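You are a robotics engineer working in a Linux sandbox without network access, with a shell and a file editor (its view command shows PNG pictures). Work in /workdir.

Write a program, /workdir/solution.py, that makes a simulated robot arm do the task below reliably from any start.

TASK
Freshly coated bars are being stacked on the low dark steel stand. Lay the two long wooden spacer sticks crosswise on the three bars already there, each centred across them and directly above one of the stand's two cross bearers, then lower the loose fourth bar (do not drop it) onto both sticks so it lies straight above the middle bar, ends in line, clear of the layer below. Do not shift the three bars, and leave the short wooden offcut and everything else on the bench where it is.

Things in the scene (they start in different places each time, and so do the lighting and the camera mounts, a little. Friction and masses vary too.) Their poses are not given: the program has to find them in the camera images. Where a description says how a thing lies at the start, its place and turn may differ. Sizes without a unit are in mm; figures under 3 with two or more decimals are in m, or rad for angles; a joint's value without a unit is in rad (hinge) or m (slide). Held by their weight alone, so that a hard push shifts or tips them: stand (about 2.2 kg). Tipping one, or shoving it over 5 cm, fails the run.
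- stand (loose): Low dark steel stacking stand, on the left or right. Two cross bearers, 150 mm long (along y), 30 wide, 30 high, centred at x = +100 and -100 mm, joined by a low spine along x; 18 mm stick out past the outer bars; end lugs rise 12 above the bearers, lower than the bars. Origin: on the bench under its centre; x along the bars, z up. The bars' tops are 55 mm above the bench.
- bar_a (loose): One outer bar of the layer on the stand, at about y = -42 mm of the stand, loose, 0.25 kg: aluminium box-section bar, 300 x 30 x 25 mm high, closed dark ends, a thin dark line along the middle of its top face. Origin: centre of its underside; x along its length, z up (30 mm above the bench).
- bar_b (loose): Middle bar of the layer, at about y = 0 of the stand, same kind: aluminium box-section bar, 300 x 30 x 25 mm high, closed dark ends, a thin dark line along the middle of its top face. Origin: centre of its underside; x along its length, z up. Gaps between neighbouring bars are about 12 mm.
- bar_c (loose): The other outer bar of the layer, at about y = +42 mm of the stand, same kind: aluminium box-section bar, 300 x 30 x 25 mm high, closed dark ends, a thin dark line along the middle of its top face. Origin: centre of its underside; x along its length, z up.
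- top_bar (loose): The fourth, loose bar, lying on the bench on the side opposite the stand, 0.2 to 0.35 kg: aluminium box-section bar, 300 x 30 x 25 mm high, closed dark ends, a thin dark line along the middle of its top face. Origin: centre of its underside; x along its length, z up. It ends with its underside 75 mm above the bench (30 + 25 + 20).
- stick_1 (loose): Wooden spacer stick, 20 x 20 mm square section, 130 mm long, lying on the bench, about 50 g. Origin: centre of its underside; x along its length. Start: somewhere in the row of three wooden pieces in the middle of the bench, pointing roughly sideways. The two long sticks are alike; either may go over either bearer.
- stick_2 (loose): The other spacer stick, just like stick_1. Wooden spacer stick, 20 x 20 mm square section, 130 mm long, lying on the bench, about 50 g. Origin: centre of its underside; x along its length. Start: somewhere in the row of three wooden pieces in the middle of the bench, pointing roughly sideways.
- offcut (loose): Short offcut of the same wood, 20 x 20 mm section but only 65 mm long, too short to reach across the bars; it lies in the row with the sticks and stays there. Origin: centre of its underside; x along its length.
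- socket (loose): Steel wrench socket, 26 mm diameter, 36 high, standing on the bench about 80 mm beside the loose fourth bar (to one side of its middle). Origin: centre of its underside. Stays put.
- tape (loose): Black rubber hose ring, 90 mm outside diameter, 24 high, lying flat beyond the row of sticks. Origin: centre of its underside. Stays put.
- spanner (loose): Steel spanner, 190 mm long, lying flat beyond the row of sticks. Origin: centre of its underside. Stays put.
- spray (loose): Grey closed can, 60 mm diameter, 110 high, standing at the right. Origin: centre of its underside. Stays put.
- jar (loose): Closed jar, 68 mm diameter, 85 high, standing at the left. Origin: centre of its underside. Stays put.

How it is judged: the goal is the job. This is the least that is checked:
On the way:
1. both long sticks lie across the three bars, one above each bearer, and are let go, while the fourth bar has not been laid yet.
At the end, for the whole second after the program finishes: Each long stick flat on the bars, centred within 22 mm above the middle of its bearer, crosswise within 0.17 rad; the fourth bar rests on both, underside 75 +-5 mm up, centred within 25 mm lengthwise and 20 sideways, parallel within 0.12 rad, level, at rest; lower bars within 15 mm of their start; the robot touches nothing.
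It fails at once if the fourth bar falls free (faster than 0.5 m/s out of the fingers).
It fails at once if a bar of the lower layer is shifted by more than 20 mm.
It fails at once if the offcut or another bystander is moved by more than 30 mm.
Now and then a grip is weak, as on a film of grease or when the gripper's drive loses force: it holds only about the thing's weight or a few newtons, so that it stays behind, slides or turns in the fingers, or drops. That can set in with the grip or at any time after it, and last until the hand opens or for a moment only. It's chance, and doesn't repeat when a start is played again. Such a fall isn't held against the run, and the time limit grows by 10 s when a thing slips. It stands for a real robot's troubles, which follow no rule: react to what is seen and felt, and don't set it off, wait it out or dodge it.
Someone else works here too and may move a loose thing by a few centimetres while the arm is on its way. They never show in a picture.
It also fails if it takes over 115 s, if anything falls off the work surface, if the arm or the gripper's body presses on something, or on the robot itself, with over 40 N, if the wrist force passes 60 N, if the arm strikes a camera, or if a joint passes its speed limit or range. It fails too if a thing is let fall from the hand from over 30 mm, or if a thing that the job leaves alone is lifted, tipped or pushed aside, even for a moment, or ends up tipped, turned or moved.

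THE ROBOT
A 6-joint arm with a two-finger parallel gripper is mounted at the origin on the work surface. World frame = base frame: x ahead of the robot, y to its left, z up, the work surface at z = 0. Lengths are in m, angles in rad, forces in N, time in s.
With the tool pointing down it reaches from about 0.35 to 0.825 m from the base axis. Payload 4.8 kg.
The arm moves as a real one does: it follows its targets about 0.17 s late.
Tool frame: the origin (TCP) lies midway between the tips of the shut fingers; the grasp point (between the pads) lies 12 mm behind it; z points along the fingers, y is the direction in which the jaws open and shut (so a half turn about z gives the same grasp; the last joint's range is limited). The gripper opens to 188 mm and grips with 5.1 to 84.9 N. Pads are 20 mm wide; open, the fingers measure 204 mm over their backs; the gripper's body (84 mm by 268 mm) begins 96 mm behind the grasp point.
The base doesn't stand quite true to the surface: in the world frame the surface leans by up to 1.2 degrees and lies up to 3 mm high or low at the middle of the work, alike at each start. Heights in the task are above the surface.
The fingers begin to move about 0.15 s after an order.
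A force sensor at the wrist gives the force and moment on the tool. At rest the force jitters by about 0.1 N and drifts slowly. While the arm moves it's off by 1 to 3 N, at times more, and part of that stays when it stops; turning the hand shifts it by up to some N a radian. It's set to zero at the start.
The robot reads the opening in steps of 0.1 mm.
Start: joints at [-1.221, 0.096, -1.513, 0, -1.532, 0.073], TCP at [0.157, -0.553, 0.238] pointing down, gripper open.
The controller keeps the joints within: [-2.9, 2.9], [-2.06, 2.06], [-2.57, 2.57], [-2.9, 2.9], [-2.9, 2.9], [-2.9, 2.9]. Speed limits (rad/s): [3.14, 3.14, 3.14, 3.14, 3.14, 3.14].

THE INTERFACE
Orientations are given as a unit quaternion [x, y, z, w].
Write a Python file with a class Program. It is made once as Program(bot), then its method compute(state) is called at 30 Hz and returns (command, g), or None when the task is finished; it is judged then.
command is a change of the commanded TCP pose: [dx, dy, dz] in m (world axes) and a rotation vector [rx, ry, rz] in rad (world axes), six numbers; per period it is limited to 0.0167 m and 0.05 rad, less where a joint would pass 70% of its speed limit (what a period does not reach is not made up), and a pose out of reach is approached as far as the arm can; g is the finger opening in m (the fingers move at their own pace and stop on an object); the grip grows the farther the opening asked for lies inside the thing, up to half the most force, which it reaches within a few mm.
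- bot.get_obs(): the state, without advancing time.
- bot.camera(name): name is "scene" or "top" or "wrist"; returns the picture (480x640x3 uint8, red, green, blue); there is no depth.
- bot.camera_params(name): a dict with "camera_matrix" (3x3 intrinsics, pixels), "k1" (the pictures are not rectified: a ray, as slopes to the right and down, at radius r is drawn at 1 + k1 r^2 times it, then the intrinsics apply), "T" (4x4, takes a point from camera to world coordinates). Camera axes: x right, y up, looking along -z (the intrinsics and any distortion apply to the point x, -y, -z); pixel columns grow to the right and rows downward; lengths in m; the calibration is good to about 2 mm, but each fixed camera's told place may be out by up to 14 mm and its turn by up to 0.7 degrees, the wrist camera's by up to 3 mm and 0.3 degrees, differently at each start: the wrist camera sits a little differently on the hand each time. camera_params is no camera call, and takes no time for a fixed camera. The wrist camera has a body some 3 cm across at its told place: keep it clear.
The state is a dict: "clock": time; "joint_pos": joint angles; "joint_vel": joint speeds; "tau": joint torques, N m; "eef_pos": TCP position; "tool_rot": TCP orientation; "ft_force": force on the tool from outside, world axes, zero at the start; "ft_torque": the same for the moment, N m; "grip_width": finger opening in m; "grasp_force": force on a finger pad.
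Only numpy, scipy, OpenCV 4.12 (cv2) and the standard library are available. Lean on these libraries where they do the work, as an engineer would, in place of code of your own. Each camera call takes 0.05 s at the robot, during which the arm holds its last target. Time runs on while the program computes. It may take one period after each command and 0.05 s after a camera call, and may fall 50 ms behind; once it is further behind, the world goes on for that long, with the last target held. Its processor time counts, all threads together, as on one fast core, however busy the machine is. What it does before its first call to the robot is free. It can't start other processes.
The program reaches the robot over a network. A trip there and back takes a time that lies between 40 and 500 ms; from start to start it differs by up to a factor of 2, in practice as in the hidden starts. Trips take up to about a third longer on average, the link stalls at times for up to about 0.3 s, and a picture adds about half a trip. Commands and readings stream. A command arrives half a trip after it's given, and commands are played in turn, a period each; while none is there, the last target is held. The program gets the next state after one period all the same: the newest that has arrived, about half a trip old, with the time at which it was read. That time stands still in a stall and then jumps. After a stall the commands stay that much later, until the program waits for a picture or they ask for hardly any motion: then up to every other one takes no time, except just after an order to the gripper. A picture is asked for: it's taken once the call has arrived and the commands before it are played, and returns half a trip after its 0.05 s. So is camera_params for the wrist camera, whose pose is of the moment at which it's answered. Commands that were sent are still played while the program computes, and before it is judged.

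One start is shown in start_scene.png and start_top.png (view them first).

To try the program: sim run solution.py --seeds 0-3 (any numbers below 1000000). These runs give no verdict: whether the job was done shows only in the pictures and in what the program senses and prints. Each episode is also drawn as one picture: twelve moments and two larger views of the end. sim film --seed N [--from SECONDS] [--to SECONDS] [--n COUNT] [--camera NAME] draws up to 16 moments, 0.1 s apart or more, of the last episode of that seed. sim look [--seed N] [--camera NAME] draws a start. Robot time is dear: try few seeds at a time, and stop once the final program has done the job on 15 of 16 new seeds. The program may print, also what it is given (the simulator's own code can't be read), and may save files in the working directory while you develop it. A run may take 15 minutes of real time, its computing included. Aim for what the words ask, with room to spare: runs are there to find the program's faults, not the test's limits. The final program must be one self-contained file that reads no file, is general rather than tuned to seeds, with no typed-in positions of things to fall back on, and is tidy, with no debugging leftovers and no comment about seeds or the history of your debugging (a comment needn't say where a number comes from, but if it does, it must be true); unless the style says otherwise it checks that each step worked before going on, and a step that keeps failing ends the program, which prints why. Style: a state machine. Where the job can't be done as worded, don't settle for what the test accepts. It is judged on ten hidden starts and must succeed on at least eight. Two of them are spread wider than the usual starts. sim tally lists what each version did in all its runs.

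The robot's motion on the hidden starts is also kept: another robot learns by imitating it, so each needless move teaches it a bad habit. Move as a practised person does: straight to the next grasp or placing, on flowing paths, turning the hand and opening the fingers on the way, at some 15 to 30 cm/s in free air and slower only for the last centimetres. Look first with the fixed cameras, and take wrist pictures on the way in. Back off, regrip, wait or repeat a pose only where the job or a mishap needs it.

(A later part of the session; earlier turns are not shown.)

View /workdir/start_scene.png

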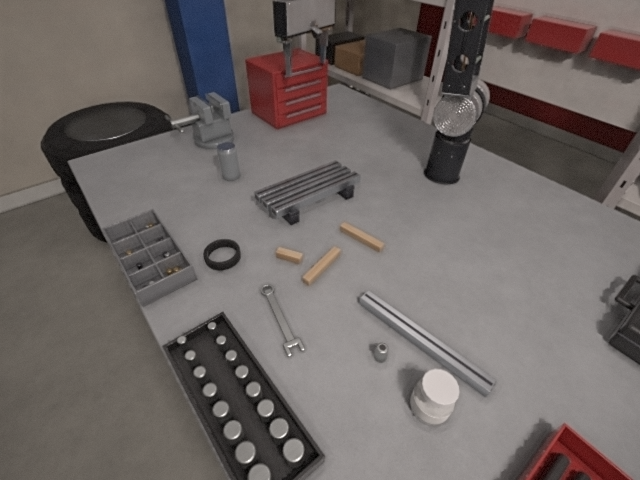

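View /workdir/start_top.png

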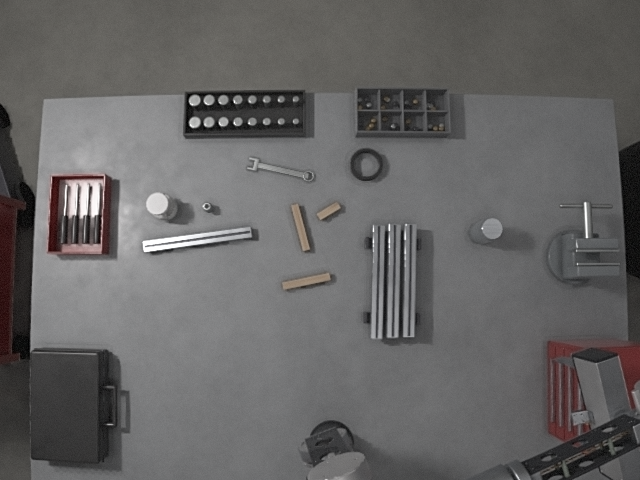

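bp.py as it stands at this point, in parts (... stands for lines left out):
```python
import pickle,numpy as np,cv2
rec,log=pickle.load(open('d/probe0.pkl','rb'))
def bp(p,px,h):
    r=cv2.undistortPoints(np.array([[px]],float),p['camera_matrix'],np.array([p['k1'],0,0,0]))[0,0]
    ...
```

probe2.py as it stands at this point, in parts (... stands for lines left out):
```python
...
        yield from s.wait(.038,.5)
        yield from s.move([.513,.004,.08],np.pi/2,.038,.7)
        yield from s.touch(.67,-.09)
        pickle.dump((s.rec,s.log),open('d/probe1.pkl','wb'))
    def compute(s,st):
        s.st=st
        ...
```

```bash
cd /workdir; cat > solution.py <<'E'
"""Stack a bar on two spacer sticks laid across the bars on the stand.

The job is a state machine (class Program). Each piece goes through

    choose -> approach -> sight -> descend -> grip -> carry -> aim -> lower -> release

with `survey` before the first piece and `inspect` after the last. `choose` works
only from where the pieces were last seen, so every mishap simply leads back to it.

All geometry is in the bench frame, in which the work surface is z = 0. A pose is
[x, y, z, yaw, pitch]: of the centre of a thing's underside, or of the hand's TCP.
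"""
from collections import Counter, deque, namedtuple
from itertools import product

import cv2
import numpy as np
from scipy.ndimage import map_coordinates
from scipy.optimize import least_squares, linear_sum_assignment
from scipy.spatial.transform import Rotation

X, Y, Z, YAW, PITCH = range(5)

# ---------------------------------------------------------------- the things

# tip: fingertip height above the underside when gripped.
# look: where the hand takes its picture, back from and above the piece.
# clear, carry: underside heights at which a carry starts sideways and travels.
# tolerance: lengthwise, sideways and yaw error up to which a piece is well laid.
Part = namedtuple("Part", "name size tip look clear carry tolerance")
STICK = Part("stick", (0.130, 0.020, 0.020), 0.005, (0.035, 0.090), 0.060, 0.120,
             (0.010, 0.009, 0.08))
BAR = Part("bar", (0.300, 0.030, 0.025), 0.008, (0.0, 0.125), 0.100, 0.135,
           (0.012, 0.009, 0.05))
PARTS = (STICK, STICK, BAR)          # the pieces to be laid, by index
STICKS, TOP_BAR = (0, 1), 2

LINE_LENGTH, LINE_WIDTH = 0.292, 0.008   # the dark line on top of a bar
BAR_SPACING = 0.042
BEARERS = (-0.100, 0.100)
LAYER_BOTTOM, LAYER_TOP, STICK_TOP = 0.030, 0.055, 0.075
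LAYER_SIZE = (0.310, 0.118, LAYER_TOP)
BEARER_SIZE = (0.030, 0.150, 0.042)

# The lean of the work surface in the world frame, measured with the fingertips.
BENCH_HEIGHT, BENCH_SLOPE_X, BENCH_SLOPE_Y = 0.0109, -0.0161, -0.0053

# ----------------------------------------------------------------- the robot

PERIOD = 1 / 30
TRAVEL_SPEED, LIFT_SPEED, TURN_SPEED = 0.28, 0.22, 1.25
LANDING_SPEED, LANDING_ZONE, CREEP_SPEED = 0.03, 0.018, 0.006
INNER_REACH, MID_REACH = 0.37, 0.56
WRIST_RANGE = 2.55                   # hand yaw either side of the arm's direction
OVERVIEW_HEIGHT = 0.30
FINGER_GAP = 0.008                   # between each open finger and the piece
SQUEEZE = 0.008
FIRM_GRIP, TOUCH_FORCE, BUMP_FORCE = 20.0, 4.0, 8.0
MAX_TRIES = 5


# ------------------------------------------------------------------ geometry

def rigid(rotation, position):
    matrix = np.eye(4)
    matrix[:3, :3], matrix[:3, 3] = rotation, position
    return matrix


def frame(pose):
    cy, sy = np.cos(pose[YAW]), np.sin(pose[YAW])
    cp, sp = np.cos(pose[PITCH]), np.sin(pose[PITCH])
    return rigid([[cy * cp, -sy, cy * sp], [sy * cp, cy, sy * sp], [-sp, 0, cp]], pose[:3])


def wrap(angle, period):
    return (angle + period / 2) % period - period / 2


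def pose_of(matrix, near_yaw=0.0):
    yaw = near_yaw + wrap(np.arctan2(matrix[1, 0], matrix[0, 0]) - near_yaw, 2 * np.pi)
    return np.array([*matrix[:3, 3], yaw, -np.arcsin(matrix[2, 0])])


def transform(matrix, points):
    return np.asarray(points) @ matrix[:3, :3].T + matrix[:3, 3]


def local(pose, points):
    return transform(np.linalg.inv(frame(pose)), points)


def shifted(pose, x=0.0, y=0.0, z=0.0, turn=0.0):
    """The pose moved along its own axes, then turned about the vertical."""
    return np.array([*transform(frame(pose), [x, y, z]), pose[YAW] + turn,
                     pose[PITCH] * np.cos(turn)])


def facing(pose, yaw):
    """The same piece, described from whichever end points nearer to `yaw`."""
    return shifted(pose, turn=np.pi * np.round((yaw - pose[YAW]) / np.pi))


def corners(pose, size):
    length, width, height = size
    box = product((-length / 2, length / 2), (-width / 2, width / 2), (0, height))
    return transform(frame(pose), list(box))


def footprint(pose, size):
    return cv2.convexHull(corners(pose, size)[:, :2].astype(np.float32))


def over_stand(stand, point, margin=0.0):
    if stand is None:
        return False
    offset = np.abs(local(stand, point[:3])[:2])
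    return bool(np.all(offset < np.array(LAYER_SIZE[:2]) / 2 + margin))


def misfit(pose, target):
    """Lengthwise, sideways and yaw error of a piece."""
    return np.array([*local(target, pose[:3])[:2], wrap(pose[YAW] - target[YAW], np.pi)])


def lies_at(part, pose, target):
    return (pose is not None and abs(pose[Z] - target[Z]) < 0.008
            and bool(np.all(np.abs(misfit(pose, target)) < part.tolerance)))


BENCH = rigid(Rotation.from_rotvec([BENCH_SLOPE_Y, -BENCH_SLOPE_X, 0]).as_matrix(),
              [0, 0, BENCH_HEIGHT])
TO_BENCH = np.linalg.inv(BENCH)
FLIP = np.diag([1.0, -1.0, -1.0, 1.0])


# -------------------------------------------------------------------- vision

WOOD_TINT = 0.11
CELL = 0.0025                        # grid step of the plan views
GOOD_FIT, FAIR_FIT = 0.85, 0.6

# quality: share of the outline that lies on edges; ends: how many ends were seen.
Fit = namedtuple("Fit", "pose quality ends")


class View:
    """One picture, its camera, and a mask of what is not hidden in it."""

    def __init__(self, image, params, camera):
        self.intrinsics, self.k1 = np.asarray(params["camera_matrix"]), params["k1"]
        self.camera = camera @ FLIP
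        self.to_camera = np.linalg.inv(self.camera)
        red, green, blue = cv2.split(cv2.GaussianBlur(image.astype(np.float32), (3, 3), 0.6))
        self.shade = -(red + green + blue + 30) / 3
        self.wood = (red - blue) / (red + blue + 40) * (green - blue + 3 > 0.25 * (red - blue))
        self.visible = np.zeros_like(red)
        self.visible[2:-2, 2:-2] = 1

    def project(self, points):
        rays = transform(self.to_camera, points)
        slopes = np.clip(rays[..., :2] / np.maximum(rays[..., 2:], 0.01), -1.6, 1.6)
        slopes = slopes * (1 + self.k1 * np.sum(slopes ** 2, axis=-1, keepdims=True))
        return slopes @ self.intrinsics[:2, :2].T + self.intrinsics[:2, 2]

    def unproject(self, pixels, height):
        slopes = cv2.undistortPoints(np.asarray(pixels, float).reshape(-1, 1, 2),
                                     self.intrinsics, np.array([self.k1, 0, 0, 0]))[:, 0]
        rays = np.c_[slopes, np.ones(len(slopes))] @ self.camera[:3, :3].T
        return self.camera[:3, 3] + rays * (height - self.camera[2, 3]) / rays[:, 2:]

    def silhouette(self, points, margin=3):
        mask = np.zeros(self.visible.shape, np.uint8)
        hull = cv2.convexHull(np.round(self.project(points)).astype(np.int32))
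        cv2.fillConvexPoly(mask, hull, 1)
        cv2.polylines(mask, [hull], True, 1, 2 * margin)
        return mask > 0

    def hide(self, points):
        self.visible[self.silhouette(points)] = 0

    def hide_gripper(self, hand, opening):
        self.hide(transform(hand, list(product((0.0, 0.043), (-0.11, 0.08), (0.108, 0.125)))))
        sections = ((0.010, 0.009, 0.0, 0.045), (0.014, 0.016, 0.040, 0.100),
                    (0.016, 0.046, 0.095, 0.108))
        for side, (half, thickness, bottom, top) in product((-1, 1), sections):
            faces = side * opening / 2, side * (opening / 2 + thickness)
            self.hide(transform(hand, list(product((-half, half), faces, (bottom, top)))))

    def wood_mask(self):
        mask = ((self.wood > WOOD_TINT) & (self.visible > 0)).astype(np.uint8)
        return cv2.morphologyEx(mask, cv2.MORPH_OPEN, np.ones((3, 3), np.uint8))

    def sweep(self, channel, centre, height, radius, yaws, score):
        """Turn a plan view of `channel` to each yaw; return the best score, x, y and yaw."""
        half = int(radius / CELL)
        steps = np.arange(-half, half + 1) * CELL
        xs, ys = np.meshgrid(centre[X] + steps, centre[Y] + steps)
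        pixels = self.project(np.dstack([xs, ys, np.full_like(xs, height)])).astype(np.float32)
        plans = [cv2.remap(c, pixels, None, cv2.INTER_LINEAR) for c in (channel, self.visible)]
        found = []
        for yaw in yaws:
            turn = cv2.getRotationMatrix2D((half, half), np.degrees(yaw), 1)
            values, visible = (cv2.warpAffine(plan, turn, xs.shape) for plan in plans)
            _, peak, _, cell = cv2.minMaxLoc(score(values, visible))
            x, y = centre[:2] + (cv2.invertAffineTransform(turn) @ [*cell, 1] - half) * CELL
            found.append((peak, x, y, yaw))
        return max(found)


def sample(channel, pixels):
    return map_coordinates(channel, [pixels[..., 1], pixels[..., 0]], order=1, mode="nearest")


def box_mean(plan, length, width):
    size = tuple(2 * int(side / CELL / 2) + 1 for side in (length, width))
    return cv2.blur(plan, size, borderType=cv2.BORDER_CONSTANT)


def beside(plan, offset):
    return np.roll(plan, round(offset / CELL), axis=0)


def stick_score(wood, visible):
    """Near 1 where wood fills a stick's shape. Hidden cells count neither way."""
    return box_mean((2 * wood - 1) * visible, STICK.size[X] - CELL, STICK.size[Y] - CELL)


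def line_score(log_grey, visible):
    """Near 1 on a dark line of a bar's length between two equally bright strips."""
    left, right = beside(log_grey, 0.010), beside(log_grey, -0.010)
    contrast = cv2.min(left, right) - log_grey - 0.3 * cv2.absdiff(left, right) - 0.06
    seen = cv2.min(beside(visible, 0.010), beside(visible, -0.010)) * visible
    return box_mean(contrast / (np.abs(contrast) + 0.1) * seen, LINE_LENGTH, 0)


def layer_score(log_grey, visible):
    """Near 1 on three bars side by side: three dark lines and the two gaps between."""
    lines = line_score(log_grey, visible)
    return sum(beside(lines, step * BAR_SPACING / 2) for step in range(-2, 3)) / 5


def outline(part, eye):
    """Points, directions and end labels (-1, 0, 1) of the edges to be fitted.

    These are the borders of the dark line for a bar, and for a stick its
    silhouette as seen from `eye`, all in the frame of the piece.
    """
    half = np.array(part.size) / 2
    centre = np.array([0, 0, half[Z]])
    if part is BAR:
        half, centre = np.array([LINE_LENGTH, LINE_WIDTH, 0]) / 2, 2 * centre
    eye = eye - centre
    points, directions, ends = [], [], []
    for axis, count in ((X, 24), (Y, 4), (Z, 2 * (part is STICK))):
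        across = [a for a in (X, Y, Z) if a != axis]
        for signs in product((-1, 1), repeat=2):
            if np.sum(signs * eye[across] > half[across]) != 1:
                continue
            for place in np.linspace(-1, 1, count) * (0.92 if axis == X else 0.5):
                point = np.zeros(3)
                point[across], point[axis] = signs * half[across], place * half[axis]
                points.append(point)
                directions.append(np.eye(3)[axis])
                ends.append(signs[0] if axis == Y else 0)
    return centre, centre + points, np.array(directions), np.array(ends)


def fit(view, part, guess, level=None, free=False, reach=(6, 3)):
    """Fit a piece's outline to the edges in the picture, starting from `guess`.

    Height and pitch stay as guessed, unless the piece is `free`, or leans with its
    lower end on `level`. `reach` is the edge search range of each pass, in pixels.
    """
    channel = view.wood if part is STICK else view.shade
    pose = guess.copy()
    unknown = [X, Y, YAW] + ([PITCH, Z] if free else [] if level is None else [PITCH])

    def complete(values):
        full = guess.copy()
        full[unknown] += values
        if level is not None:
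            full[Z] = level + part.size[X] / 2 * abs(np.sin(full[PITCH]))
        return full

    def errors(values, points, normals, edges):
        pixels = view.project(transform(frame(complete(values)), points))
        return np.r_[np.sum((pixels - edges) * normals, axis=1), 20 * values[:2], values[2:]]

    for span in reach:
        centre, points, directions, ends = outline(part, local(pose, view.camera[:3, 3]))
        middle, pixels, ahead = (view.project(transform(frame(pose), p))
                                 for p in (centre, points, points + 0.001 * directions))
        normals = (ahead - pixels)[:, ::-1] * [1, -1]
        normals /= np.linalg.norm(normals, axis=1, keepdims=True) + 1e-9
        normals *= np.sign(np.sum(normals * (pixels - middle), axis=1, keepdims=True))
        offsets = np.arange(-span, span + 0.01, 0.125)
        probes = pixels[:, None] + offsets[:, None] * normals[:, None]
        inside = sample(channel, probes - normals[:, None])
        drop = inside - sample(channel, probes + normals[:, None])
        best = np.arange(len(points)), drop.argmax(axis=1)
        seen = sample(view.visible, pixels) * sample(view.visible, probes[best]) > 0.99
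        use = seen & (drop[best] > (0.025 if part is STICK else -0.08 * inside[best]))
        if use.sum() < 12:
            return Fit(guess, 0.0, 0)
        solution = least_squares(errors, (pose - guess)[unknown], loss="cauchy", x_scale="jac",
                                 max_nfev=8, ftol=1e-3,
                                 args=(points[use], normals[use], probes[best][use]))
        pose = complete(solution.x)
    match = np.zeros(len(points))
    match[use] = np.exp(-(solution.fun[:use.sum()] / 1.8) ** 2)
    sides, tips = match[seen & (ends == 0)], match[seen & (ends != 0)]
    quality = 0.7 * sides.sum() / max(len(sides), 1) + 0.3 * (tips.mean() if len(tips) else 0.5)
    return Fit(pose, quality, sum(match[ends == end].sum() > 1.5 for end in (-1, 1)))


def best_fit(fits):
    return max(fits, key=lambda f: f.quality, default=Fit(None, 0.0, 0))


def fit_resting(view, part, guesses):
    """The best fit of a piece lying flat at one of the guesses, or else leaning."""
    flat = best_fit([fit(view, part, guess) for guess in guesses])
    if flat.quality >= GOOD_FIT:
        return flat
    leaning = []
    for guess, pitch in product(guesses, (-0.25, 0.25)):
        pixel = view.project(shifted(guess, z=part.size[Z])[:3])
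        rise = part.size[X] / 2 * abs(np.sin(pitch)) + part.size[Z]
        top = np.r_[view.unproject(pixel, guess[Z] + rise)[0], guess[YAW], pitch]
        leaning.append(fit(view, part, shifted(top, z=-part.size[Z]), level=guess[Z],
                           reach=(12, 6, 3) if part is STICK else (7, 5, 3)))
    leaning = best_fit(leaning)
    return leaning if leaning.quality > flat.quality + 0.08 else flat


def find_sticks(view, stand, cover=0.7):
    """Poses of the long sticks of which at least the share `cover` shows."""
    count, labels, stats, centroids = cv2.connectedComponentsWithStats(view.wood_mask())
    wood = (labels > 0).astype(np.float32)
    yaws = np.radians(np.arange(0, 180, 4))
    sticks = []
    for blob in 1 + np.argsort(-stats[1:count, cv2.CC_STAT_AREA])[:5].repeat(2):
        if wood[labels == blob].sum() < 150:
            continue
        guesses = []
        for level in (0.0, LAYER_TOP):
            height = level + 0.75 * STICK.size[Z]
            centre = view.unproject(centroids[blob], height)[0]
            if level == 0 or over_stand(stand, centre, 0.04):
                score, x, y, yaw = view.sweep(wood, centre, height, 0.13, yaws, stick_score)
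                if score > cover:
                    guesses.append(np.array([x, y, level, yaw, 0]))
        stick = fit_resting(view, STICK, guesses)
        if stick.quality > FAIR_FIT:
            sticks.append(stick.pose)
            wood[view.silhouette(corners(stick.pose, STICK.size), 2)] = 0
        else:
            labels[labels == blob] = 0
    return sticks


def find_layer(view, centre, radius, yaws):
    """Fits of the three bars on the stand, or None."""
    score, x, y, yaw = view.sweep(np.log(-view.shade), centre, LAYER_TOP, radius, yaws,
                                  layer_score)
    if score < 0.15:
        return None
    middle = np.array([x, y, LAYER_BOTTOM, yaw, 0])
    layers = []
    for slip in (0, -0.5, 0.5):          # a gap between bars can pass for a line
        bars = [fit(view, BAR, shifted(middle, y=(row + slip) * BAR_SPACING), reach=(9, 3))
                for row in (-1, 0, 1)]
        layers.append(bars)
        if sum(bar.quality > GOOD_FIT for bar in bars) >= 2:
            break
    bars = max(layers, key=lambda layer: sum(bar.quality ** 3 for bar in layer))
    return bars if sum(bar.quality > FAIR_FIT for bar in bars) >= 2 else None


def find_bar(view, stand, centre, radius):
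    """Fit of the fourth bar, on the bench or on the stand."""
    log_grey, yaws = np.log(-view.shade), np.radians(np.arange(0, 180, 2))
    guesses, visible = [], view.visible.copy()
    view.hide(corners(stand, LAYER_SIZE))
    score, x, y, yaw = view.sweep(log_grey, centre, BAR.size[Z], radius, yaws, line_score)
    view.visible = visible
    if score > 0.2:
        guesses.append(np.array([x, y, 0, yaw, 0]))
    if over_stand(stand, centre, 0.05):
        for level in (STICK_TOP, LAYER_TOP):
            score, x, y, yaw = view.sweep(log_grey, stand, level + BAR.size[Z], 0.25, yaws,
                                          line_score)
            if score > 0.3:
                guesses.append(np.array([x, y, level, yaw, 0]))
    return fit_resting(view, BAR, guesses)


# -------------------------------------------------------------------- motion

def profile(duration, slow_share=0.0, slow_time=0.0):
    """Progress from 0 to 1 per period, with soft ends and an optional slow last part."""
    knots = np.cumsum([0, max(duration, PERIOD), max(slow_time, 1e-6)])
    steps = np.diff(np.interp(np.arange(0, knots[-1] + PERIOD, PERIOD), knots,
                              [0, 1 - slow_share, 1]))
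    ramp = np.hanning(int(np.clip(np.sqrt(0.7 * duration), 0.25, 0.6) / PERIOD) + 2)[1:-1]
    return np.cumsum(np.convolve(steps, ramp / ramp.sum()))


def travel_time(start, goal):
    return max(np.linalg.norm((goal - start)[:2]) / TRAVEL_SPEED,
               np.linalg.norm((goal - start)[YAW:]) / TURN_SPEED)


def plan_path(start, goal, top=0.0, leave=0.0, arrive=None, land=False):
    """One flowing path: up to `top`, across, and down to the goal.

    The sideways move and the turn begin at height `leave` and are over by height
    `arrive`. With `land`, the last part of the way down is slow.
    """
    top = max(top, start[Z], goal[Z])
    rise, fall = top - start[Z], top - goal[Z]
    slow = min(LANDING_ZONE, fall) if land else 0.0
    up = profile(rise / LIFT_SPEED)
    across = profile(travel_time(start, goal))
    down = profile((fall - slow) / LIFT_SPEED, slow / max(fall, 1e-6), slow / LANDING_SPEED)
    across_from = int(np.sum(start[Z] + rise * up < min(leave, top) - 1e-4))
    overlap = len(down) if arrive is None else int(np.sum(top - fall * down > arrive))
    down_from = max(across_from + len(across) - overlap, 0)
    ticks = np.arange(max(len(up), across_from + len(across), down_from + len(down)))
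    up, across, down = (np.interp(ticks - delay, np.arange(len(part)), part, left=0)
                        for part, delay in ((up, 0), (across, across_from), (down, down_from)))
    path = start + across[:, None] * (goal - start)
    path[:, Z] = start[Z] + rise * up - fall * down
    radius = np.linalg.norm(path[:, :2], axis=1)
    bulge = max(min(INNER_REACH, radius[0], radius[-1]) - radius.min(), 0)
    path[:, :2] *= (1 + 4 * across * (1 - across) * bulge / radius)[:, None]
    return path


def reachable_turns(pose):
    """The ways round in which the hand can stand over a piece."""
    heading = np.arctan2(pose[Y], pose[X])
    turns = (shifted(facing(pose, heading), turn=k * np.pi) for k in (-1, 0, 1))
    return [turn for turn in turns if abs(turn[YAW] - heading) < WRIST_RANGE]


class Arm:
    """Readings and commands in the bench frame. Moves are generators of commands."""

    def __init__(self, bot):
        self.bot = bot
        self.forces = deque(maxlen=10)
        self.state = None
        self.wrist_params = bot.camera_params("wrist")
        self.read(bot.get_obs())
        self.camera_mount = np.linalg.inv(self.hand) @ TO_BENCH @ self.wrist_params["T"]
        self.pose = pose_of(self.hand)           # the commanded pose
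        self.velocity = np.zeros(5)              # its change in the last period
        self.opening = self.state["grip_width"]

    def read(self, state):
        self.fresh = self.state is None or state["clock"] > self.state["clock"]
        self.state = state
        tool = rigid(Rotation.from_quat(state["tool_rot"]).as_matrix(), state["eef_pos"])
        self.hand = TO_BENCH @ tool @ FLIP
        if self.fresh:
            self.forces.append(state["ft_force"][Z])

    def push_over(self, limit):
        """A test for the upward force having risen by `limit` from what it is now."""
        threshold = np.median(self.forces) + limit
        return lambda: min(list(self.forces)[-2:]) > threshold

    def step(self, pose):
        old, new = BENCH @ frame(self.pose), BENCH @ frame(pose)
        self.velocity, self.pose = pose - self.pose, pose.copy()
        turn = Rotation.from_matrix(new[:3, :3] @ old[:3, :3].T).as_rotvec()
        return np.r_[new[:3, 3] - old[:3, 3], turn], self.opening

    def move(self, goal, stop=lambda: False, **shape):
        """Go to `goal`; return False if `stop` cut the move short."""
        for pose in plan_path(self.pose, goal, **shape):
            if stop():
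                return False
            yield self.step(pose)
        return True

    def brake(self):
        velocity = self.velocity
        for share in np.linspace(1, 0, 8)[1:]:
            yield self.step(self.pose + share * velocity)

    def ease_off(self, gap):
        """After a contact, bring the target back to `gap` above where the hand is."""
        height = self.hand[Z, 3] + gap
        while self.pose[Z] < height - 1e-6:
            yield self.step(self.pose + [0, 0, min(height - self.pose[Z], 0.008), 0, 0])

    def wait(self, seconds, until=lambda: False):
        """Hold still; return whether `until` came true in time."""
        end = self.state["clock"] + seconds
        while not until() and self.state["clock"] < end:
            yield self.step(self.pose)
        return until()

    def fixed_view(self, name):
        params = self.bot.camera_params(name)
        return View(self.bot.camera(name), params, TO_BENCH @ params["T"])

    def wrist_view(self):
        """Let the arm catch up with its target, then take a picture."""
        for _ in range(6):
            yield self.step(self.pose)
        image = self.bot.camera("wrist")
        self.read(self.bot.get_obs())
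        self.pose = pose_of(self.hand, self.pose[YAW])
        view = View(image, self.wrist_params, self.hand @ self.camera_mount)
        view.hide_gripper(self.hand, self.state["grip_width"])
        roll = BENCH @ frame(self.pose) @ np.linalg.inv(BENCH @ self.hand)
        yield np.r_[0, 0, 0, Rotation.from_matrix(roll[:3, :3]).as_rotvec()], self.opening
        return view


# --------------------------------------------------------- the state machine

class Program:
    """Each state is a method that returns the next one, or None to finish.

    States that take time are generators and yield one command per period.
    """

    def __init__(self, bot):
        cv2.setNumThreads(1)
        self.arm = Arm(bot)
        self.stand = None                # pose of the stand
        self.layer = None                # poses of its three bars
        self.pieces = [None] * 3         # last known poses of the sticks and the bar
        self.bar_home = None             # where the bar lay on the bench
        self.job = None                  # index of the piece in work
        self.destination = None          # gives the pose at which it is to be laid
        self.grasp = None                # hand pose for gripping it
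        self.hold = None                 # its frame in the hand
        self.tries = Counter()
        self.commands = self.run()

    def compute(self, state):
        self.arm.read(state)
        return next(self.commands, None)

    def run(self):
        state = self.survey
        while state is not None:
            state = state()
            if isinstance(state, Generator):
                state = yield from state

    def retry(self, trouble, state):
        """Go to `state` to mend a trouble, unless it keeps coming back."""
        self.tries[trouble, self.job] += 1
        if self.tries[trouble, self.job] >= MAX_TRIES:
            print(f"Giving up after {MAX_TRIES} tries: {trouble}.")
            return None
        print(f"{self.arm.state['clock']:.1f} s: {trouble}; trying again.")
        return state

    # What is known about the scene.

    @property
    def part(self):
        return PARTS[self.job]

    def stick_seat(self, bearer):
        return shifted(self.stand, x=bearer, z=LAYER_TOP, turn=np.pi / 2)

    def bar_seat(self):
        return shifted(self.layer[1], z=STICK_TOP - LAYER_BOTTOM)

    def sticks_to_lay(self):
        """All pairs of a stick that is not in place and a bearer that has none."""
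        laid = {stick: bearer for stick, bearer in product(STICKS, BEARERS)
                if lies_at(STICK, self.pieces[stick], self.stick_seat(bearer))}
        return [(stick, bearer) for stick, bearer in product(STICKS, BEARERS)
                if stick not in laid and bearer not in laid.values()]

    def update_stand(self, view):
        """Measure the stand by its bars; return whether they were seen."""
        if self.stand is None:
            bars = find_layer(view, WORK_CENTRE, WORK_RADIUS, np.radians(np.arange(-90, 90, 2)))
        else:
            bars = find_layer(view, self.stand, 0.23,
                              self.stand[YAW] + np.radians(np.arange(-20, 21)))
        if bars is None:
            return False
        poses = np.array([bar.pose for bar in bars])
        clear = np.array([bar.quality > FAIR_FIT and bar.ends > 0 for bar in bars])
        if self.layer is not None:
            if not clear.any():
                return False
            poses[~clear] = self.layer[~clear] + (poses - self.layer)[clear].mean(axis=0)
        self.layer = poses
        self.stand = shifted(poses.mean(axis=0), z=-LAYER_BOTTOM)
        return True

    def update_sticks(self, view, which=STICKS, cover=0.7):
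        """Match the sticks in the view to the known ones; return those that were seen."""
        found = find_sticks(view, self.stand, cover)
        if not found:
            return []
        cost = [[0.06 if self.pieces[stick] is None
                 else np.linalg.norm((pose - self.pieces[stick])[:2])
                 for pose in found] for stick in which]
        rows, columns = linear_sum_assignment(cost)
        for row, column in zip(rows, columns):
            self.pieces[which[row]] = found[column]
        return [which[row] for row in rows]

    def update_hold(self, view):
        """Measure how the piece sits in the hand and mask it out of the view."""
        held = pose_of(self.arm.hand @ self.hold, self.arm.pose[YAW])
        reach = (40, 8, 3) if self.part is STICK else (9, 5, 3)
        seen = fit(view, self.part, held, free=True, reach=reach)
        if np.all(np.abs(seen.pose - held)[[Z, PITCH]] < (0.008, 0.05)):
            seen = fit(view, self.part, held, reach=reach)
        if seen.quality > FAIR_FIT:
            held = seen.pose
            self.hold = np.linalg.inv(self.arm.hand) @ frame(held)
        view.hide(corners(held, self.part.size))

    def free_grasp(self, view):
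        """The grasp nearest the middle of the piece that leaves room for the fingers."""
        piece, part = self.pieces[self.job], self.part
        things = [(pose, PARTS[index].size) for index, pose in enumerate(self.pieces)
                  if index != self.job]
        things += [(self.stand, LAYER_SIZE)]
        things += [(shifted(self.stand, x=bearer), BEARER_SIZE) for bearer in BEARERS]
        obstacles = [footprint(pose, size) for pose, size in things
                     if pose[Z] + size[Z] > piece[Z] + part.tip]
        if piece[Z] < STICK.size[Z]:
            other_wood = view.wood_mask() * ~view.silhouette(corners(piece, part.size))
            blobs, _ = cv2.findContours(other_wood, cv2.RETR_EXTERNAL, cv2.CHAIN_APPROX_SIMPLE)
            obstacles += [cv2.convexHull(np.float32(view.unproject(blob, STICK.size[Z])[:, :2]))
                          for blob in blobs if cv2.contourArea(blob) > 200]
        fingers = (0.028, part.size[Y] + 2 * FINGER_GAP + 0.022, 0)

        def crowding(grasp):
            space = footprint(grasp, fingers)
            return round(sum(cv2.intersectConvexConvex(1000 * space, 1000 * obstacle)[0]
                             for obstacle in obstacles))

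        offsets = sorted(np.linspace(-0.045, 0.045, 19), key=abs)
        return min((shifted(piece, x=offset, z=part.tip) for offset in offsets), key=crowding)

    def hand_for(self, piece):
        """The hand pose that brings the held piece to the given pose."""
        return pose_of(frame(piece) @ np.linalg.inv(self.hold), piece[YAW])

    def hand_empty(self):
        return self.arm.state["grip_width"] < self.part.size[Z] - 0.002

    # The states.

    def survey(self):
        """Find what is not known yet: from above, or else with the raised wrist camera."""
        attempt = self.tries["survey", self.job]
        self.tries["survey", self.job] += 1
        if attempt == 0:
            view = self.arm.fixed_view("top")
        else:
            lookout = np.array([MID_REACH, 0.15 * (attempt % 3 - 1), OVERVIEW_HEIGHT, 0, 0])
            yield from self.arm.move(lookout, leave=BAR.carry)
            view = yield from self.arm.wrist_view()
        if self.stand is None and not self.update_stand(view):
            return self.retry("the stand is not to be seen", self.survey)
        if any(self.pieces[stick] is None for stick in STICKS):
            known = list(self.pieces)
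            self.update_sticks(view)
            self.pieces = [new if old is None else old for old, new in zip(known, self.pieces)]
        if self.pieces[TOP_BAR] is None:
            bar = find_bar(view, self.stand, WORK_CENTRE, WORK_RADIUS)
            if bar.quality > FAIR_FIT:
                self.pieces[TOP_BAR] = bar.pose
        for part, pose in zip(PARTS, self.pieces):
            if pose is None:
                return self.retry(f"a {part.name} is not to be seen", self.survey)
        return self.choose

    def choose(self):
        """Pick the next piece, its destination and the quickest way round to take it."""
        bar, to_lay = self.pieces[TOP_BAR], self.sticks_to_lay()
        if to_lay and bar[Z] > LAYER_BOTTOM and self.bar_home is not None:
            jobs = [(TOP_BAR, self.bar_home.copy)]
        elif to_lay:
            jobs = [(stick, partial(self.stick_seat, bearer)) for stick, bearer in to_lay]
        elif not lies_at(BAR, bar, self.bar_seat()):
            jobs = [(TOP_BAR, self.bar_seat)]
        else:
            return self.inspect

        def effort(plan):
            legs = (self.arm.pose, plan[2]), (plan[2], plan[3])
            return sum(travel_time(a, b) + 0.2 * abs(a[YAW] - b[YAW]) for a, b in legs)

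        plans = [(job, destination, start, end) for job, destination in jobs
                 for start in reachable_turns(self.pieces[job])
                 for end in reachable_turns(destination())]
        self.job, self.destination, self.pieces[self.job], _ = min(plans, key=effort)
        return self.approach

    def approach(self):
        """Go to just above the piece, turning and setting the fingers on the way."""
        arm, (back, height) = self.arm, self.part.look
        goal = shifted(self.pieces[self.job] * [1, 1, 1, 1, 0], x=-back, z=height)
        far = np.linalg.norm((goal - arm.pose)[:2]) > 0.08
        arm.opening = self.part.size[Y] + 2 * FINGER_GAP
        yield from arm.move(goal, top=STICK.carry if far else 0.0,
                            leave=max(arm.pose[Z] + 0.025, STICK_TOP))
        return self.sight

    def sight(self):
        """Measure the piece with the wrist camera, as it may have been moved."""
        view = yield from self.arm.wrist_view()
        expected, whole = self.pieces[self.job], True
        if self.part is STICK:
            seen = self.job in self.update_sticks(view)
        else:
            bar = find_bar(view, self.stand, expected, 0.26)
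            seen, whole = bar.quality > FAIR_FIT, bar.ends > 0
            self.pieces[TOP_BAR] = bar.pose
        if not seen:
            self.pieces[self.job] = None
            return self.retry(f"the {self.part.name} is not where it was", self.survey)
        piece = self.pieces[self.job] = facing(self.pieces[self.job], self.arm.pose[YAW])
        if lies_at(self.part, piece, self.destination()):
            return self.choose
        if not whole or np.any(np.abs(misfit(piece, expected)) > (0.07, 0.07, 0.6)) \
                or abs(piece[YAW] - np.arctan2(piece[Y], piece[X])) > WRIST_RANGE + 0.15:
            return self.retry(f"the {self.part.name} needs a closer look", self.choose)
        if self.part is BAR and piece[Z] == 0:
            self.bar_home = piece
        self.grasp = self.free_grasp(view)
        return self.descend

    def descend(self):
        """Bring the open fingers down on either side of the piece."""
        self.bumped = self.arm.push_over(BUMP_FORCE)
        arrived = yield from self.arm.move(self.grasp, self.bumped, land=True,
                                           arrive=self.grasp[Z] + 0.045)
        return self.grip if arrived else self.back_off

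    def back_off(self):
        """Take the load off the fingers after they have come down on something."""
        self.arm.opening = self.part.size[Y] + 2 * FINGER_GAP
        yield from self.arm.ease_off(0.004)
        return self.retry(f"the fingers met something at the {self.part.name}", self.choose)

    def grip(self):
        """Close the fingers and check that they hold the piece firmly."""
        arm, part = self.arm, self.part

        def firm():
            return (arm.state["grasp_force"] > FIRM_GRIP and not self.hand_empty()
                    and arm.state["grip_width"] < part.size[Y] + 0.003)

        arm.opening = part.size[Z] - SQUEEZE
        yield from arm.wait(1.4, lambda: firm() or self.hand_empty())
        if firm():
            self.hold = np.linalg.inv(arm.hand) @ frame(self.pieces[self.job])
            self.hold = frame(pose_of(self.hold) * [1, 0, 1, 0, 1])   # the fingers centre it
            return self.carry
        yield from self.let_go()
        return self.retry(f"no firm grip on the {part.name}", self.choose)

    def carry(self):
        """Lift the piece clear and take it to above its destination."""
        arm, part = self.arm, self.part
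        seat = min(reachable_turns(self.destination()),
                   key=lambda pose: abs(pose[YAW] - arm.pose[YAW]))
        seat[Z] = part.carry
        arrived = yield from arm.move(self.hand_for(seat), self.hand_empty,
                                      leave=max(part.clear + part.tip, arm.pose[Z] + 0.03))
        return self.aim if arrived else self.lost

    def aim(self):
        """Measure the held piece, the sticks and the stand in one wrist picture."""
        view = yield from self.arm.wrist_view()
        if self.hand_empty():
            return self.lost
        self.update_hold(view)
        if self.destination()[Z] == 0:
            return self.lower
        if not self.update_stack(view, [stick for stick in STICKS if stick != self.job]):
            return self.retry("the bars on the stand are not to be seen", self.aim)
        if self.part is BAR and self.sticks_to_lay():
            self.destination = self.bar_home.copy
            return self.retry("a stick is out of place, so the bar goes back", self.carry)
        return self.lower

    def lower(self):
        """Set the piece down, creeping at the end until its support is felt."""
        arm = self.arm
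        goal = self.hand_for(facing(self.destination(), arm.pose[YAW]))
        bumped = arm.push_over(BUMP_FORCE)
        arrived = yield from arm.move(goal, lambda: bumped() or self.hand_empty(), land=True,
                                      arrive=goal[Z] + 0.025)
        if not arrived and not self.hand_empty():
            yield from arm.ease_off(0.002)
            yield from arm.wait(0.9)
        touched = arm.push_over(TOUCH_FORCE)
        while not (touched() or self.hand_empty()):
            if arm.pose[Z] < goal[Z] - 0.015:
                return self.retry(f"nothing bears the {self.part.name}", self.carry)
            yield arm.step(arm.pose - [0, 0, CREEP_SPEED * PERIOD * arm.fresh, 0, 0])
        if self.hand_empty():
            return self.lost
        yield from arm.ease_off(-0.0004)
        return self.release

    def release(self):
        """Let go of the piece and check that the fingers are off it."""
        self.pieces[self.job] = self.destination()
        if not (yield from self.let_go()):
            return self.retry("the fingers do not open", self.release)
        return self.choose

    def lost(self):
        """The piece has left the fingers: stop, and look for it below where it went."""
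        piece = pose_of(self.arm.hand @ self.hold)
        piece[[Z, PITCH]] = LAYER_BOTTOM * over_stand(self.stand, piece, 0.03), 0
        yield from self.arm.brake()
        self.pieces[self.job] = min(reachable_turns(piece),
                                    key=lambda pose: abs(pose[YAW] - self.arm.pose[YAW]))
        return self.retry(f"the {self.part.name} slipped out", self.approach)

    def inspect(self):
        """Withdraw upward and check the finished stack."""
        above = self.arm.pose * [1, 1, 0, 1, 0] + [0, 0, STICK_TOP + BAR.look[1], 0, 0]
        yield from self.arm.move(above)
        view = yield from self.arm.wrist_view()
        bar = fit(view, BAR, self.pieces[TOP_BAR])
        if bar.quality < GOOD_FIT:
            bar = best_fit([bar, find_bar(view, self.stand, self.stand, 0.26)])
        if bar.quality <= FAIR_FIT:
            self.pieces[TOP_BAR] = None
            return self.retry("the bar is not on the stack", self.survey)
        self.pieces[TOP_BAR] = bar.pose
        view.hide(corners(bar.pose, BAR.size))
        self.update_stack(view, STICKS)
        if self.sticks_to_lay() or not lies_at(BAR, bar.pose, self.bar_seat()):
            return self.retry("the stack is out of line", self.choose)
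        along, across, yaw = misfit(bar.pose, self.bar_seat())
        print(f"Done: both sticks are in place and the bar is off by {1000 * along:.1f} mm "
              f"lengthwise, {1000 * across:.1f} mm sideways and {yaw:.3f} rad.")
        return None
E
python3 - <<'E'
s=open('/workdir/solution.py').read()
s=s.replace("from itertools import product\n","from collections.abc import Generator\nfrom functools import partial\nfrom itertools import product\n")
s=s.replace("WRIST_RANGE = 2.55 ","WORK_CENTRE, WORK_RADIUS = np.array([MID_REACH, 0, 0]), 0.58     # the area searched\nWRIST_RANGE = 2.55 ")
s=s.replace("        self.hold = None  ","        self.bumped = None               # tells whether the fingers met something\n        self.hold = None  ")
s=s.replace('''    def update_hold(''','''    def update_stack(self, view, sticks):
        """Measure the given sticks and the stand; return whether the stand was seen."""
        self.update_sticks(view, sticks, cover=0.4 if self.part is BAR else 0.7)
        view.visible[cv2.dilate(view.wood_mask(), np.ones((7, 7), np.uint8)) > 0] = 0
        return self.update_stand(view)

    def update_hold(''')
s=s.replace('''    # The states.
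''','''    def let_go(self):
        """Open the fingers; return whether they came off the piece."""
        arm, width = self.arm, self.part.size[Y]
        arm.opening = width + 2 * FINGER_GAP
        return (yield from arm.wait(1.5, lambda: arm.state["grip_width"] > width + 0.004))

    # The states.
''')
open('/workdir/solution.py','w').write(s)
E
cat > vt.py <<'E'
import pickle,time,sys
from solution import *
import solution as S
np.set_printoptions(precision=4,suppress=True,linewidth=200)
cv2.setNumThreads(1)
def draw(im,view,pose,size,col,k=1):
    c=view.project(corners(pose,size))
    for i in range(8):
        for b in(1,2,4):
            if not i&b and (i&1 or b==1): cv2.line(im,tuple((((c[i]+.5)*k-.5)*16).astype(int)),tuple((((c[i|b]+.5)*k-.5)*16).astype(int)),col,1,cv2.LINE_AA,4)
def hand(o): return TO_BENCH@rigid(Rotation.from_quat(o['tool_rot']).as_matrix(),o['eef_pos'])@FLIP
if __name__=='__main__':
  rec,_=pickle.load(open('d/probe0.pkl','rb')); p=rec[0][2]; out=[]
  for s in range(int(sys.argv[1]),int(sys.argv[2])):
    im=cv2.imread(f'looks/top_{s}.png'); t=time.process_time()
    v=View(im[...,::-1],p,TO_BENCH@p['T'])
    L=find_layer(v,WORK_CENTRE,WORK_RADIUS,np.radians(np.arange(-90,90,2))); t1=time.process_time()
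    if L:
      st=shifted(np.mean([b.pose for b in L],0),z=-.03)
      K=find_sticks(v,st); t2=time.process_time(); b=find_bar(v,st,WORK_CENTRE,WORK_RADIUS)
      print(s,np.array([l.quality for l in L]).round(2),[k[[2,4]] for k in K],round(b.quality,2),b.ends,b.pose,np.diff([t,t1,t2,time.process_time()]).round(2))
      for l in L: draw(im,v,l.pose,BAR.size,(0,255,0))
      for k in K: draw(im,v,k,STICK.size,(255,0,0))
      if b.pose is not None: draw(im,v,b.pose,BAR.size,(0,0,255))
    else: print(s,'nolayer')
    out.append(im[130:380,120:520])
  cv2.imwrite('m.png',np.vstack([np.hstack(out[k:k+4]) for k in range(0,len(out),4)]))
E
python3 vt.py 0 48
cat > wt.py <<'E'
from vt import *
rec=pickle.load(open('d/probe0.pkl','rb'))[0][3:6]+pickle.load(open('d/probe1.pkl','rb'))[0];out=[]
for n,im,p,o in rec:
    v=View(im,p,TO_BENCH@p['T']);v.hide_gripper(hand(o),o['grip_width']);im=im[...,::-1].copy();im[v.visible==0,0]=200;out.append(im)
    for k in find_sticks(v,None): draw(im,v,k,STICK.size,(255,0,0)); print(k,fit(v,STICK,k).quality,fit(v,STICK,k,free=True))
cv2.imwrite('m2.png',np.vstack([np.hstack(out[:3]),np.hstack(out[3:])]))
n,im,p,o=rec[2];v=View(im,p,TO_BENCH@p['T'])
L=find_layer(v,WORK_CENTRE,WORK_RADIUS,np.radians(np.arange(-90,90,2)));print(L)
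for l in L:
  for ax,r in((1,np.arange(-20,21)),(0,np.arange(138,156)),(0,-np.arange(138,156))):
    P=np.zeros((len(r),3));P[:,ax]=r/1e3;P[:,2]=.025
    print(-sample(v.shade,v.project(transform(frame(l.pose),P))).astype(int))
E
python3 wt.py
```

View /workdir/m2.png

```text
0 [0.7  0.88 0.89] [array([0., 0.])] 0.97 2 [ 0.6103 -0.2397  0.      2.1283  0.    ] [0.32 0.07 0.24]
1 [0.87 0.8  0.86] [] 0.93 2 [ 0.5536  0.3619  0.0091  1.8056 -0.061 ] [0.33 0.06 0.34]
2 [0.87 0.57 0.92] [array([0., 0.]), array([0., 0.])] 0.85 1 [ 0.4626 -0.3059  0.      0.2598  0.    ] [0.4  0.07 0.38]
3 [0.92 0.75 0.75] [] 0.87 1 [0.5983 0.279  0.     2.4521 0.    ] [0.45 0.02 0.38]
4 [0.85 0.84 0.85] [] 0.86 1 [ 0.592  -0.3638  0.      0.6488  0.    ] [0.44 0.02 0.37]
5 [0.49 0.9  0.88] [] 0.95 2 [0.5059 0.2778 0.     1.7126 0.    ] [0.34 0.02 0.28]
6 [0.97 0.94 0.94] [] 0.94 2 [ 0.559  -0.2617  0.      0.1394  0.    ] [0.27 0.02 0.31]
7 [0.91 0.98 0.75] [array([0., 0.])] 0.93 2 [0.587  0.2831 0.     0.973  0.    ] [0.28 0.04 0.25]
8 [0.96 0.72 0.95] [array([0., 0.]), array([0., 0.])] 0.92 2 [ 0.5914 -0.2133  0.      0.1768  0.    ] [0.27 0.16 0.23]
9 [0.83 0.8  0.95] [array([0., 0.]), array([0., 0.])] 0.87 2 [0.5184 0.2684 0.     0.1532 0.    ] [0.29 0.07 0.26]
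10 [0.76 0.84 0.84] [array([0., 0.])] 0.98 2 [ 0.5671 -0.3201  0.0249  1.4428 -0.1665] [0.29 0.04 0.24]
11 [0.87 0.79 0.67] [array([0., 0.]), array([0., 0.])] 0.86 1 [ 0.4094 -0.1707  0.      2.2918  0.    ] [0.29 0.07 0.27]
12 [0.72 0.81 0.92] [] 0.94 2 [0.4896 0.4289 0.     2.0124 0.    ] [0.27 0.02 0.23]
13 [0.8  0.92 0.85] [] 0.56 0 [ 1.1391 -0.3871  0.      1.575   0.    ] [0.28 0.01 0.24]
14 [0.8  0.67 0.85] [array([0., 0.]), array([0., 0.])] 0.94 2 [0.4595 0.2288 0.     2.9922 0.    ] [0.29 0.08 0.24]
15 [0.87 0.84 0.69] [] 0.85 1 [ 0.4957 -0.3199  0.      1.4177  0.    ] [0.29 0.01 0.22]
16 [0.78 0.91 0.88] [array([0., 0.])] 0.85 1 [0.4651 0.3112 0.     0.7051 0.    ] [0.32 0.04 0.24]
17 [0.97 0.87 0.86] [] 0.93 2 [ 0.4917 -0.2021  0.      0.0765  0.    ] [0.26 0.02 0.25]
18 [0.88 0.59 0.87] [] 0.87 1 [0.6047 0.286  0.     0.5961 0.    ] [0.28 0.01 0.21]
19 [0.73 0.95 0.86] [array([0., 0.])] 0.87 2 [0.5016 0.4052 0.     1.3953 0.    ] [0.28 0.04 0.22]
20 [0.74 0.91 0.84] [] 0.9 2 [0.4814 0.3785 0.     2.7291 0.    ] [0.31 0.02 0.29]
21 [0.67 0.71 0.75] [] 0.88 1 [ 0.4046 -0.2824  0.      2.026   0.    ] [0.34 0.01 0.24]
22 [0.67 0.77 0.68] [] 0.97 2 [0.458  0.1748 0.     0.6957 0.    ] [0.3  0.01 0.23]
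23 [0.8  0.83 0.77] [] 0.84 1 [ 0.4984 -0.2583  0.      0.0782  0.    ] [0.3  0.02 0.31]
24 [0.75 0.94 0.89] [array([0., 0.])] 0.86 1 [0.4397 0.3338 0.     0.837  0.    ] [0.36 0.05 0.33]
25 [0.47 0.81 0.8 ] [] 0.98 2 [ 0.5756 -0.3154  0.0182  1.8239 -0.1214] [0.41 0.02 0.33]
26 [0.63 0.63 0.86] [array([0., 0.])] 0.97 2 [ 0.5613 -0.3048  0.0263  1.3798 -0.1762] [0.37 0.06 0.28]
27 [0.81 0.72 0.83] [array([0., 0.]), array([0., 0.])] 0.71 1 [1.1289 0.1769 0.     1.5395 0.    ] [0.39 0.09 0.35]
28 [0.87 0.71 0.87] [] 0.87 1 [ 0.4059 -0.2253  0.      3.0319  0.    ] [0.32 0.02 0.23]
29 [0.83 0.89 0.88] [] 0.98 2 [ 0.4135 -0.1899  0.      1.0834  0.    ] [0.28 0.02 0.25]
30 [0.78 0.78 0.65] [array([ 0.0175, -0.2728])] 0.94 2 [ 0.5515 -0.2751  0.      0.2161  0.    ] [0.32 0.04 0.32]
31 [0.53 0.83 0.86] [] 0.89 2 [0.6087 0.2372 0.     2.3963 0.    ] [0.36 0.02 0.26]
32 [0.98 0.8  0.9 ] [] 0.96 2 [0.607 0.391 0.    2.69  0.   ] [0.3  0.02 0.27]
33 [0.74 0.8  0.76] [array([0., 0.])] 0.98 2 [0.5606 0.2741 0.     2.1703 0.    ] [0.34 0.07 0.28]
34 [0.75 0.75 0.69] [] 0.94 2 [ 0.5262 -0.3046  0.0378  2.7773  0.2545] [0.35 0.02 0.28]
35 [0.97 0.96 0.97] [] 0.97 2 [0.4121 0.1675 0.     1.8391 0.    ] [0.29 0.   0.34]
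36 [0.78 0.9  0.75] [] 0.88 1 [ 0.4542 -0.2108  0.      0.8646  0.    ] [0.34 0.02 0.24]
37 [0.97 0.9  0.83] [] 0.96 2 [0.5655 0.2326 0.     0.067  0.    ] [0.31 0.02 0.26]
38 [0.75 0.83 0.86] [] 0.9 2 [ 0.4775 -0.3548  0.      1.7983  0.    ] [0.42 0.02 0.33]
39 [0.49 0.94 0.86] [] 0.86 1 [0.4727 0.2262 0.     0.91   0.    ] [0.38 0.02 0.33]
40 [0.9  0.9  0.75] [] 0.87 1 [0.5675 0.2064 0.     0.6405 0.    ] [0.38 0.02 0.33]
41 [0.98 0.97 0.97] [] 0.98 2 [ 0.5014 -0.2861  0.      0.4309  0.    ] [0.35 0.02 0.36]
42 [0.81 0.52 0.83] [] 0.9 2 [ 0.4658 -0.2756  0.      2.5163  0.    ] [0.36 0.02 0.25]
43 [0.82 0.87 0.71] [array([0., 0.])] 0.97 2 [ 0.636  -0.1992  0.      0.0235  0.    ] [0.32 0.08 0.26]
44 [0.86 0.45 0.87] [] 0.84 2 [0.9552 0.2214 0.     1.5827 0.    ] [0.3  0.02 0.29]
45 [0.79 0.77 0.9 ] [array([0., 0.])] 0.98 2 [ 0.4492 -0.3094  0.      1.2898  0.    ] [0.38 0.04 0.27]
46 [0.8  0.77 0.81] [] 0.94 2 [ 0.6754 -0.3019  0.      2.99    0.    ] [0.34 0.02 0.33]
47 [0.9  0.9  0.74] [] 0.99 2 [ 0.5621 -0.264   0.      2.3905  0.    ] [0.32 0.18 0.34]
[0.6314 0.1051 0.     2.4175 0.    ] 0.9615067836246625 Fit(pose=array([0.6311, 0.1039, 0.0019, 2.4048, 0.021 ]), quality=np.float64(0.9641852985732977), ends=np.int64(2))
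[0.5141 0.0084 0.     1.6036 0.    ] 0.7493508984755026 Fit(pose=array([ 0.521 , -0.0134,  0.0498,  1.6384,  0.2831]), quality=np.float64(0.964625134326053), ends=np.int64(2))
[0.6326 0.1005 0.     2.3988 0.    ] 0.9150641673260036 Fit(pose=array([ 0.6323,  0.1   ,  0.0021,  2.4039, -0.0222]), quality=np.float64(0.9530235435104966), ends=np.int64(2))
[0.5136 0.0042 0.0053 1.607  0.0817] 0.9472603505063494 Fit(pose=array([0.5139, 0.0039, 0.0063, 1.6124, 0.1072]), quality=np.float64(0.9464525675657953), ends=np.int64(2))
[0.6346 0.1003 0.     2.4022 0.    ] 0.9764032826264399 Fit(pose=array([ 0.6347,  0.0995, -0.0019,  2.41  ,  0.0294]), quality=np.float64(0.9779273940189044), ends=np.int64(2))
[0.5159 0.0055 0.     1.5881 0.    ] 0.9267391187223806 Fit(pose=array([ 0.5193,  0.0173,  0.0169,  1.5702, -0.0814]), quality=np.float64(0.9634300037329968), ends=np.int64(2))
[0.6351 0.1017 0.     2.4042 0.    ] 0.8704343766588103 Fit(pose=array([ 0.6354,  0.1015, -0.0001,  2.4164, -0.0296]), quality=np.float64(0.8837408256910864), ends=np.int64(2))
[ 0.5151  0.0127  0.0228  1.6174 -0.3578] 0.9139501718186043 Fit(pose=array([ 0.5145,  0.0088,  0.0308,  1.5992, -0.1288]), quality=np.float64(0.9571676506452205), ends=np.int64(1))
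[0.6345 0.0999 0.0001 2.4062 0.0017] 0.8354507453579139 Fit(pose=array([ 0.6361,  0.1008, -0.0033,  2.4046, -0.006 ]), quality=np.float64(0.889495463305691), ends=np.int64(1))
[Fit(pose=array([ 0.5694,  0.2679,  0.03  , -0.1805,  0.    ]), quality=np.float64(0.8249795504254507), ends=np.int64(2)), Fit(pose=array([ 0.5683,  0.3105,  0.03  , -0.1799,  0.    ]), quality=np.float64(0.7855585731462515), ends=np.int64(2)), Fit(pose=array([ 0.5806,  0.3497,  0.03  , -0.1861,  0.    ]), quality=np.float64(0.7873081342638031), ends=np.int64(2))]
[ 73  72  70  70  81 110 145 168 174 172 169 168 169 169 172 169 146 108  76  67  67  69  85 118 151 168 171 169 167 167 166 170 176 177 159 113  58  25  15  16  18]
[ 59  61  58  58  57  55  55  61  87 125 137 114  90  86  91  94  99 104]
[ 82  82  81  82  80  77  78  90 115 143 161 163 150 139 135 134 134 135]
[ 22  19  17  30  72 123 162 181 183 181 181 183 189 193 192 185 168 133  96  78  78  84 104 142 179 194 194 192 192 194 196 198 200 201 186 136  71  32  26  28  27]
[ 55  58  56  57  58  56  52  58  90 128 135 111  87  79  80  83  85  85]
[ 99  99 100  98  97  95  94 102 129 166 196 203 181 158 143 138 139 139]
[ 31  45  62  74  94 131 170 194 204 207 206 201 199 202 207 205 181 136  93  75  78  88 110 153 191 208 210 208 205 205 207 209 209 201 180 148 128 124 126 129 129]
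[ 53  54  54  55  54  54  53  57  86 122 133 121 119 119 120 123 123 122]
[128 128 129 129 128 125 126 136 162 200 231 227 200 167 143 138 140 142]
```

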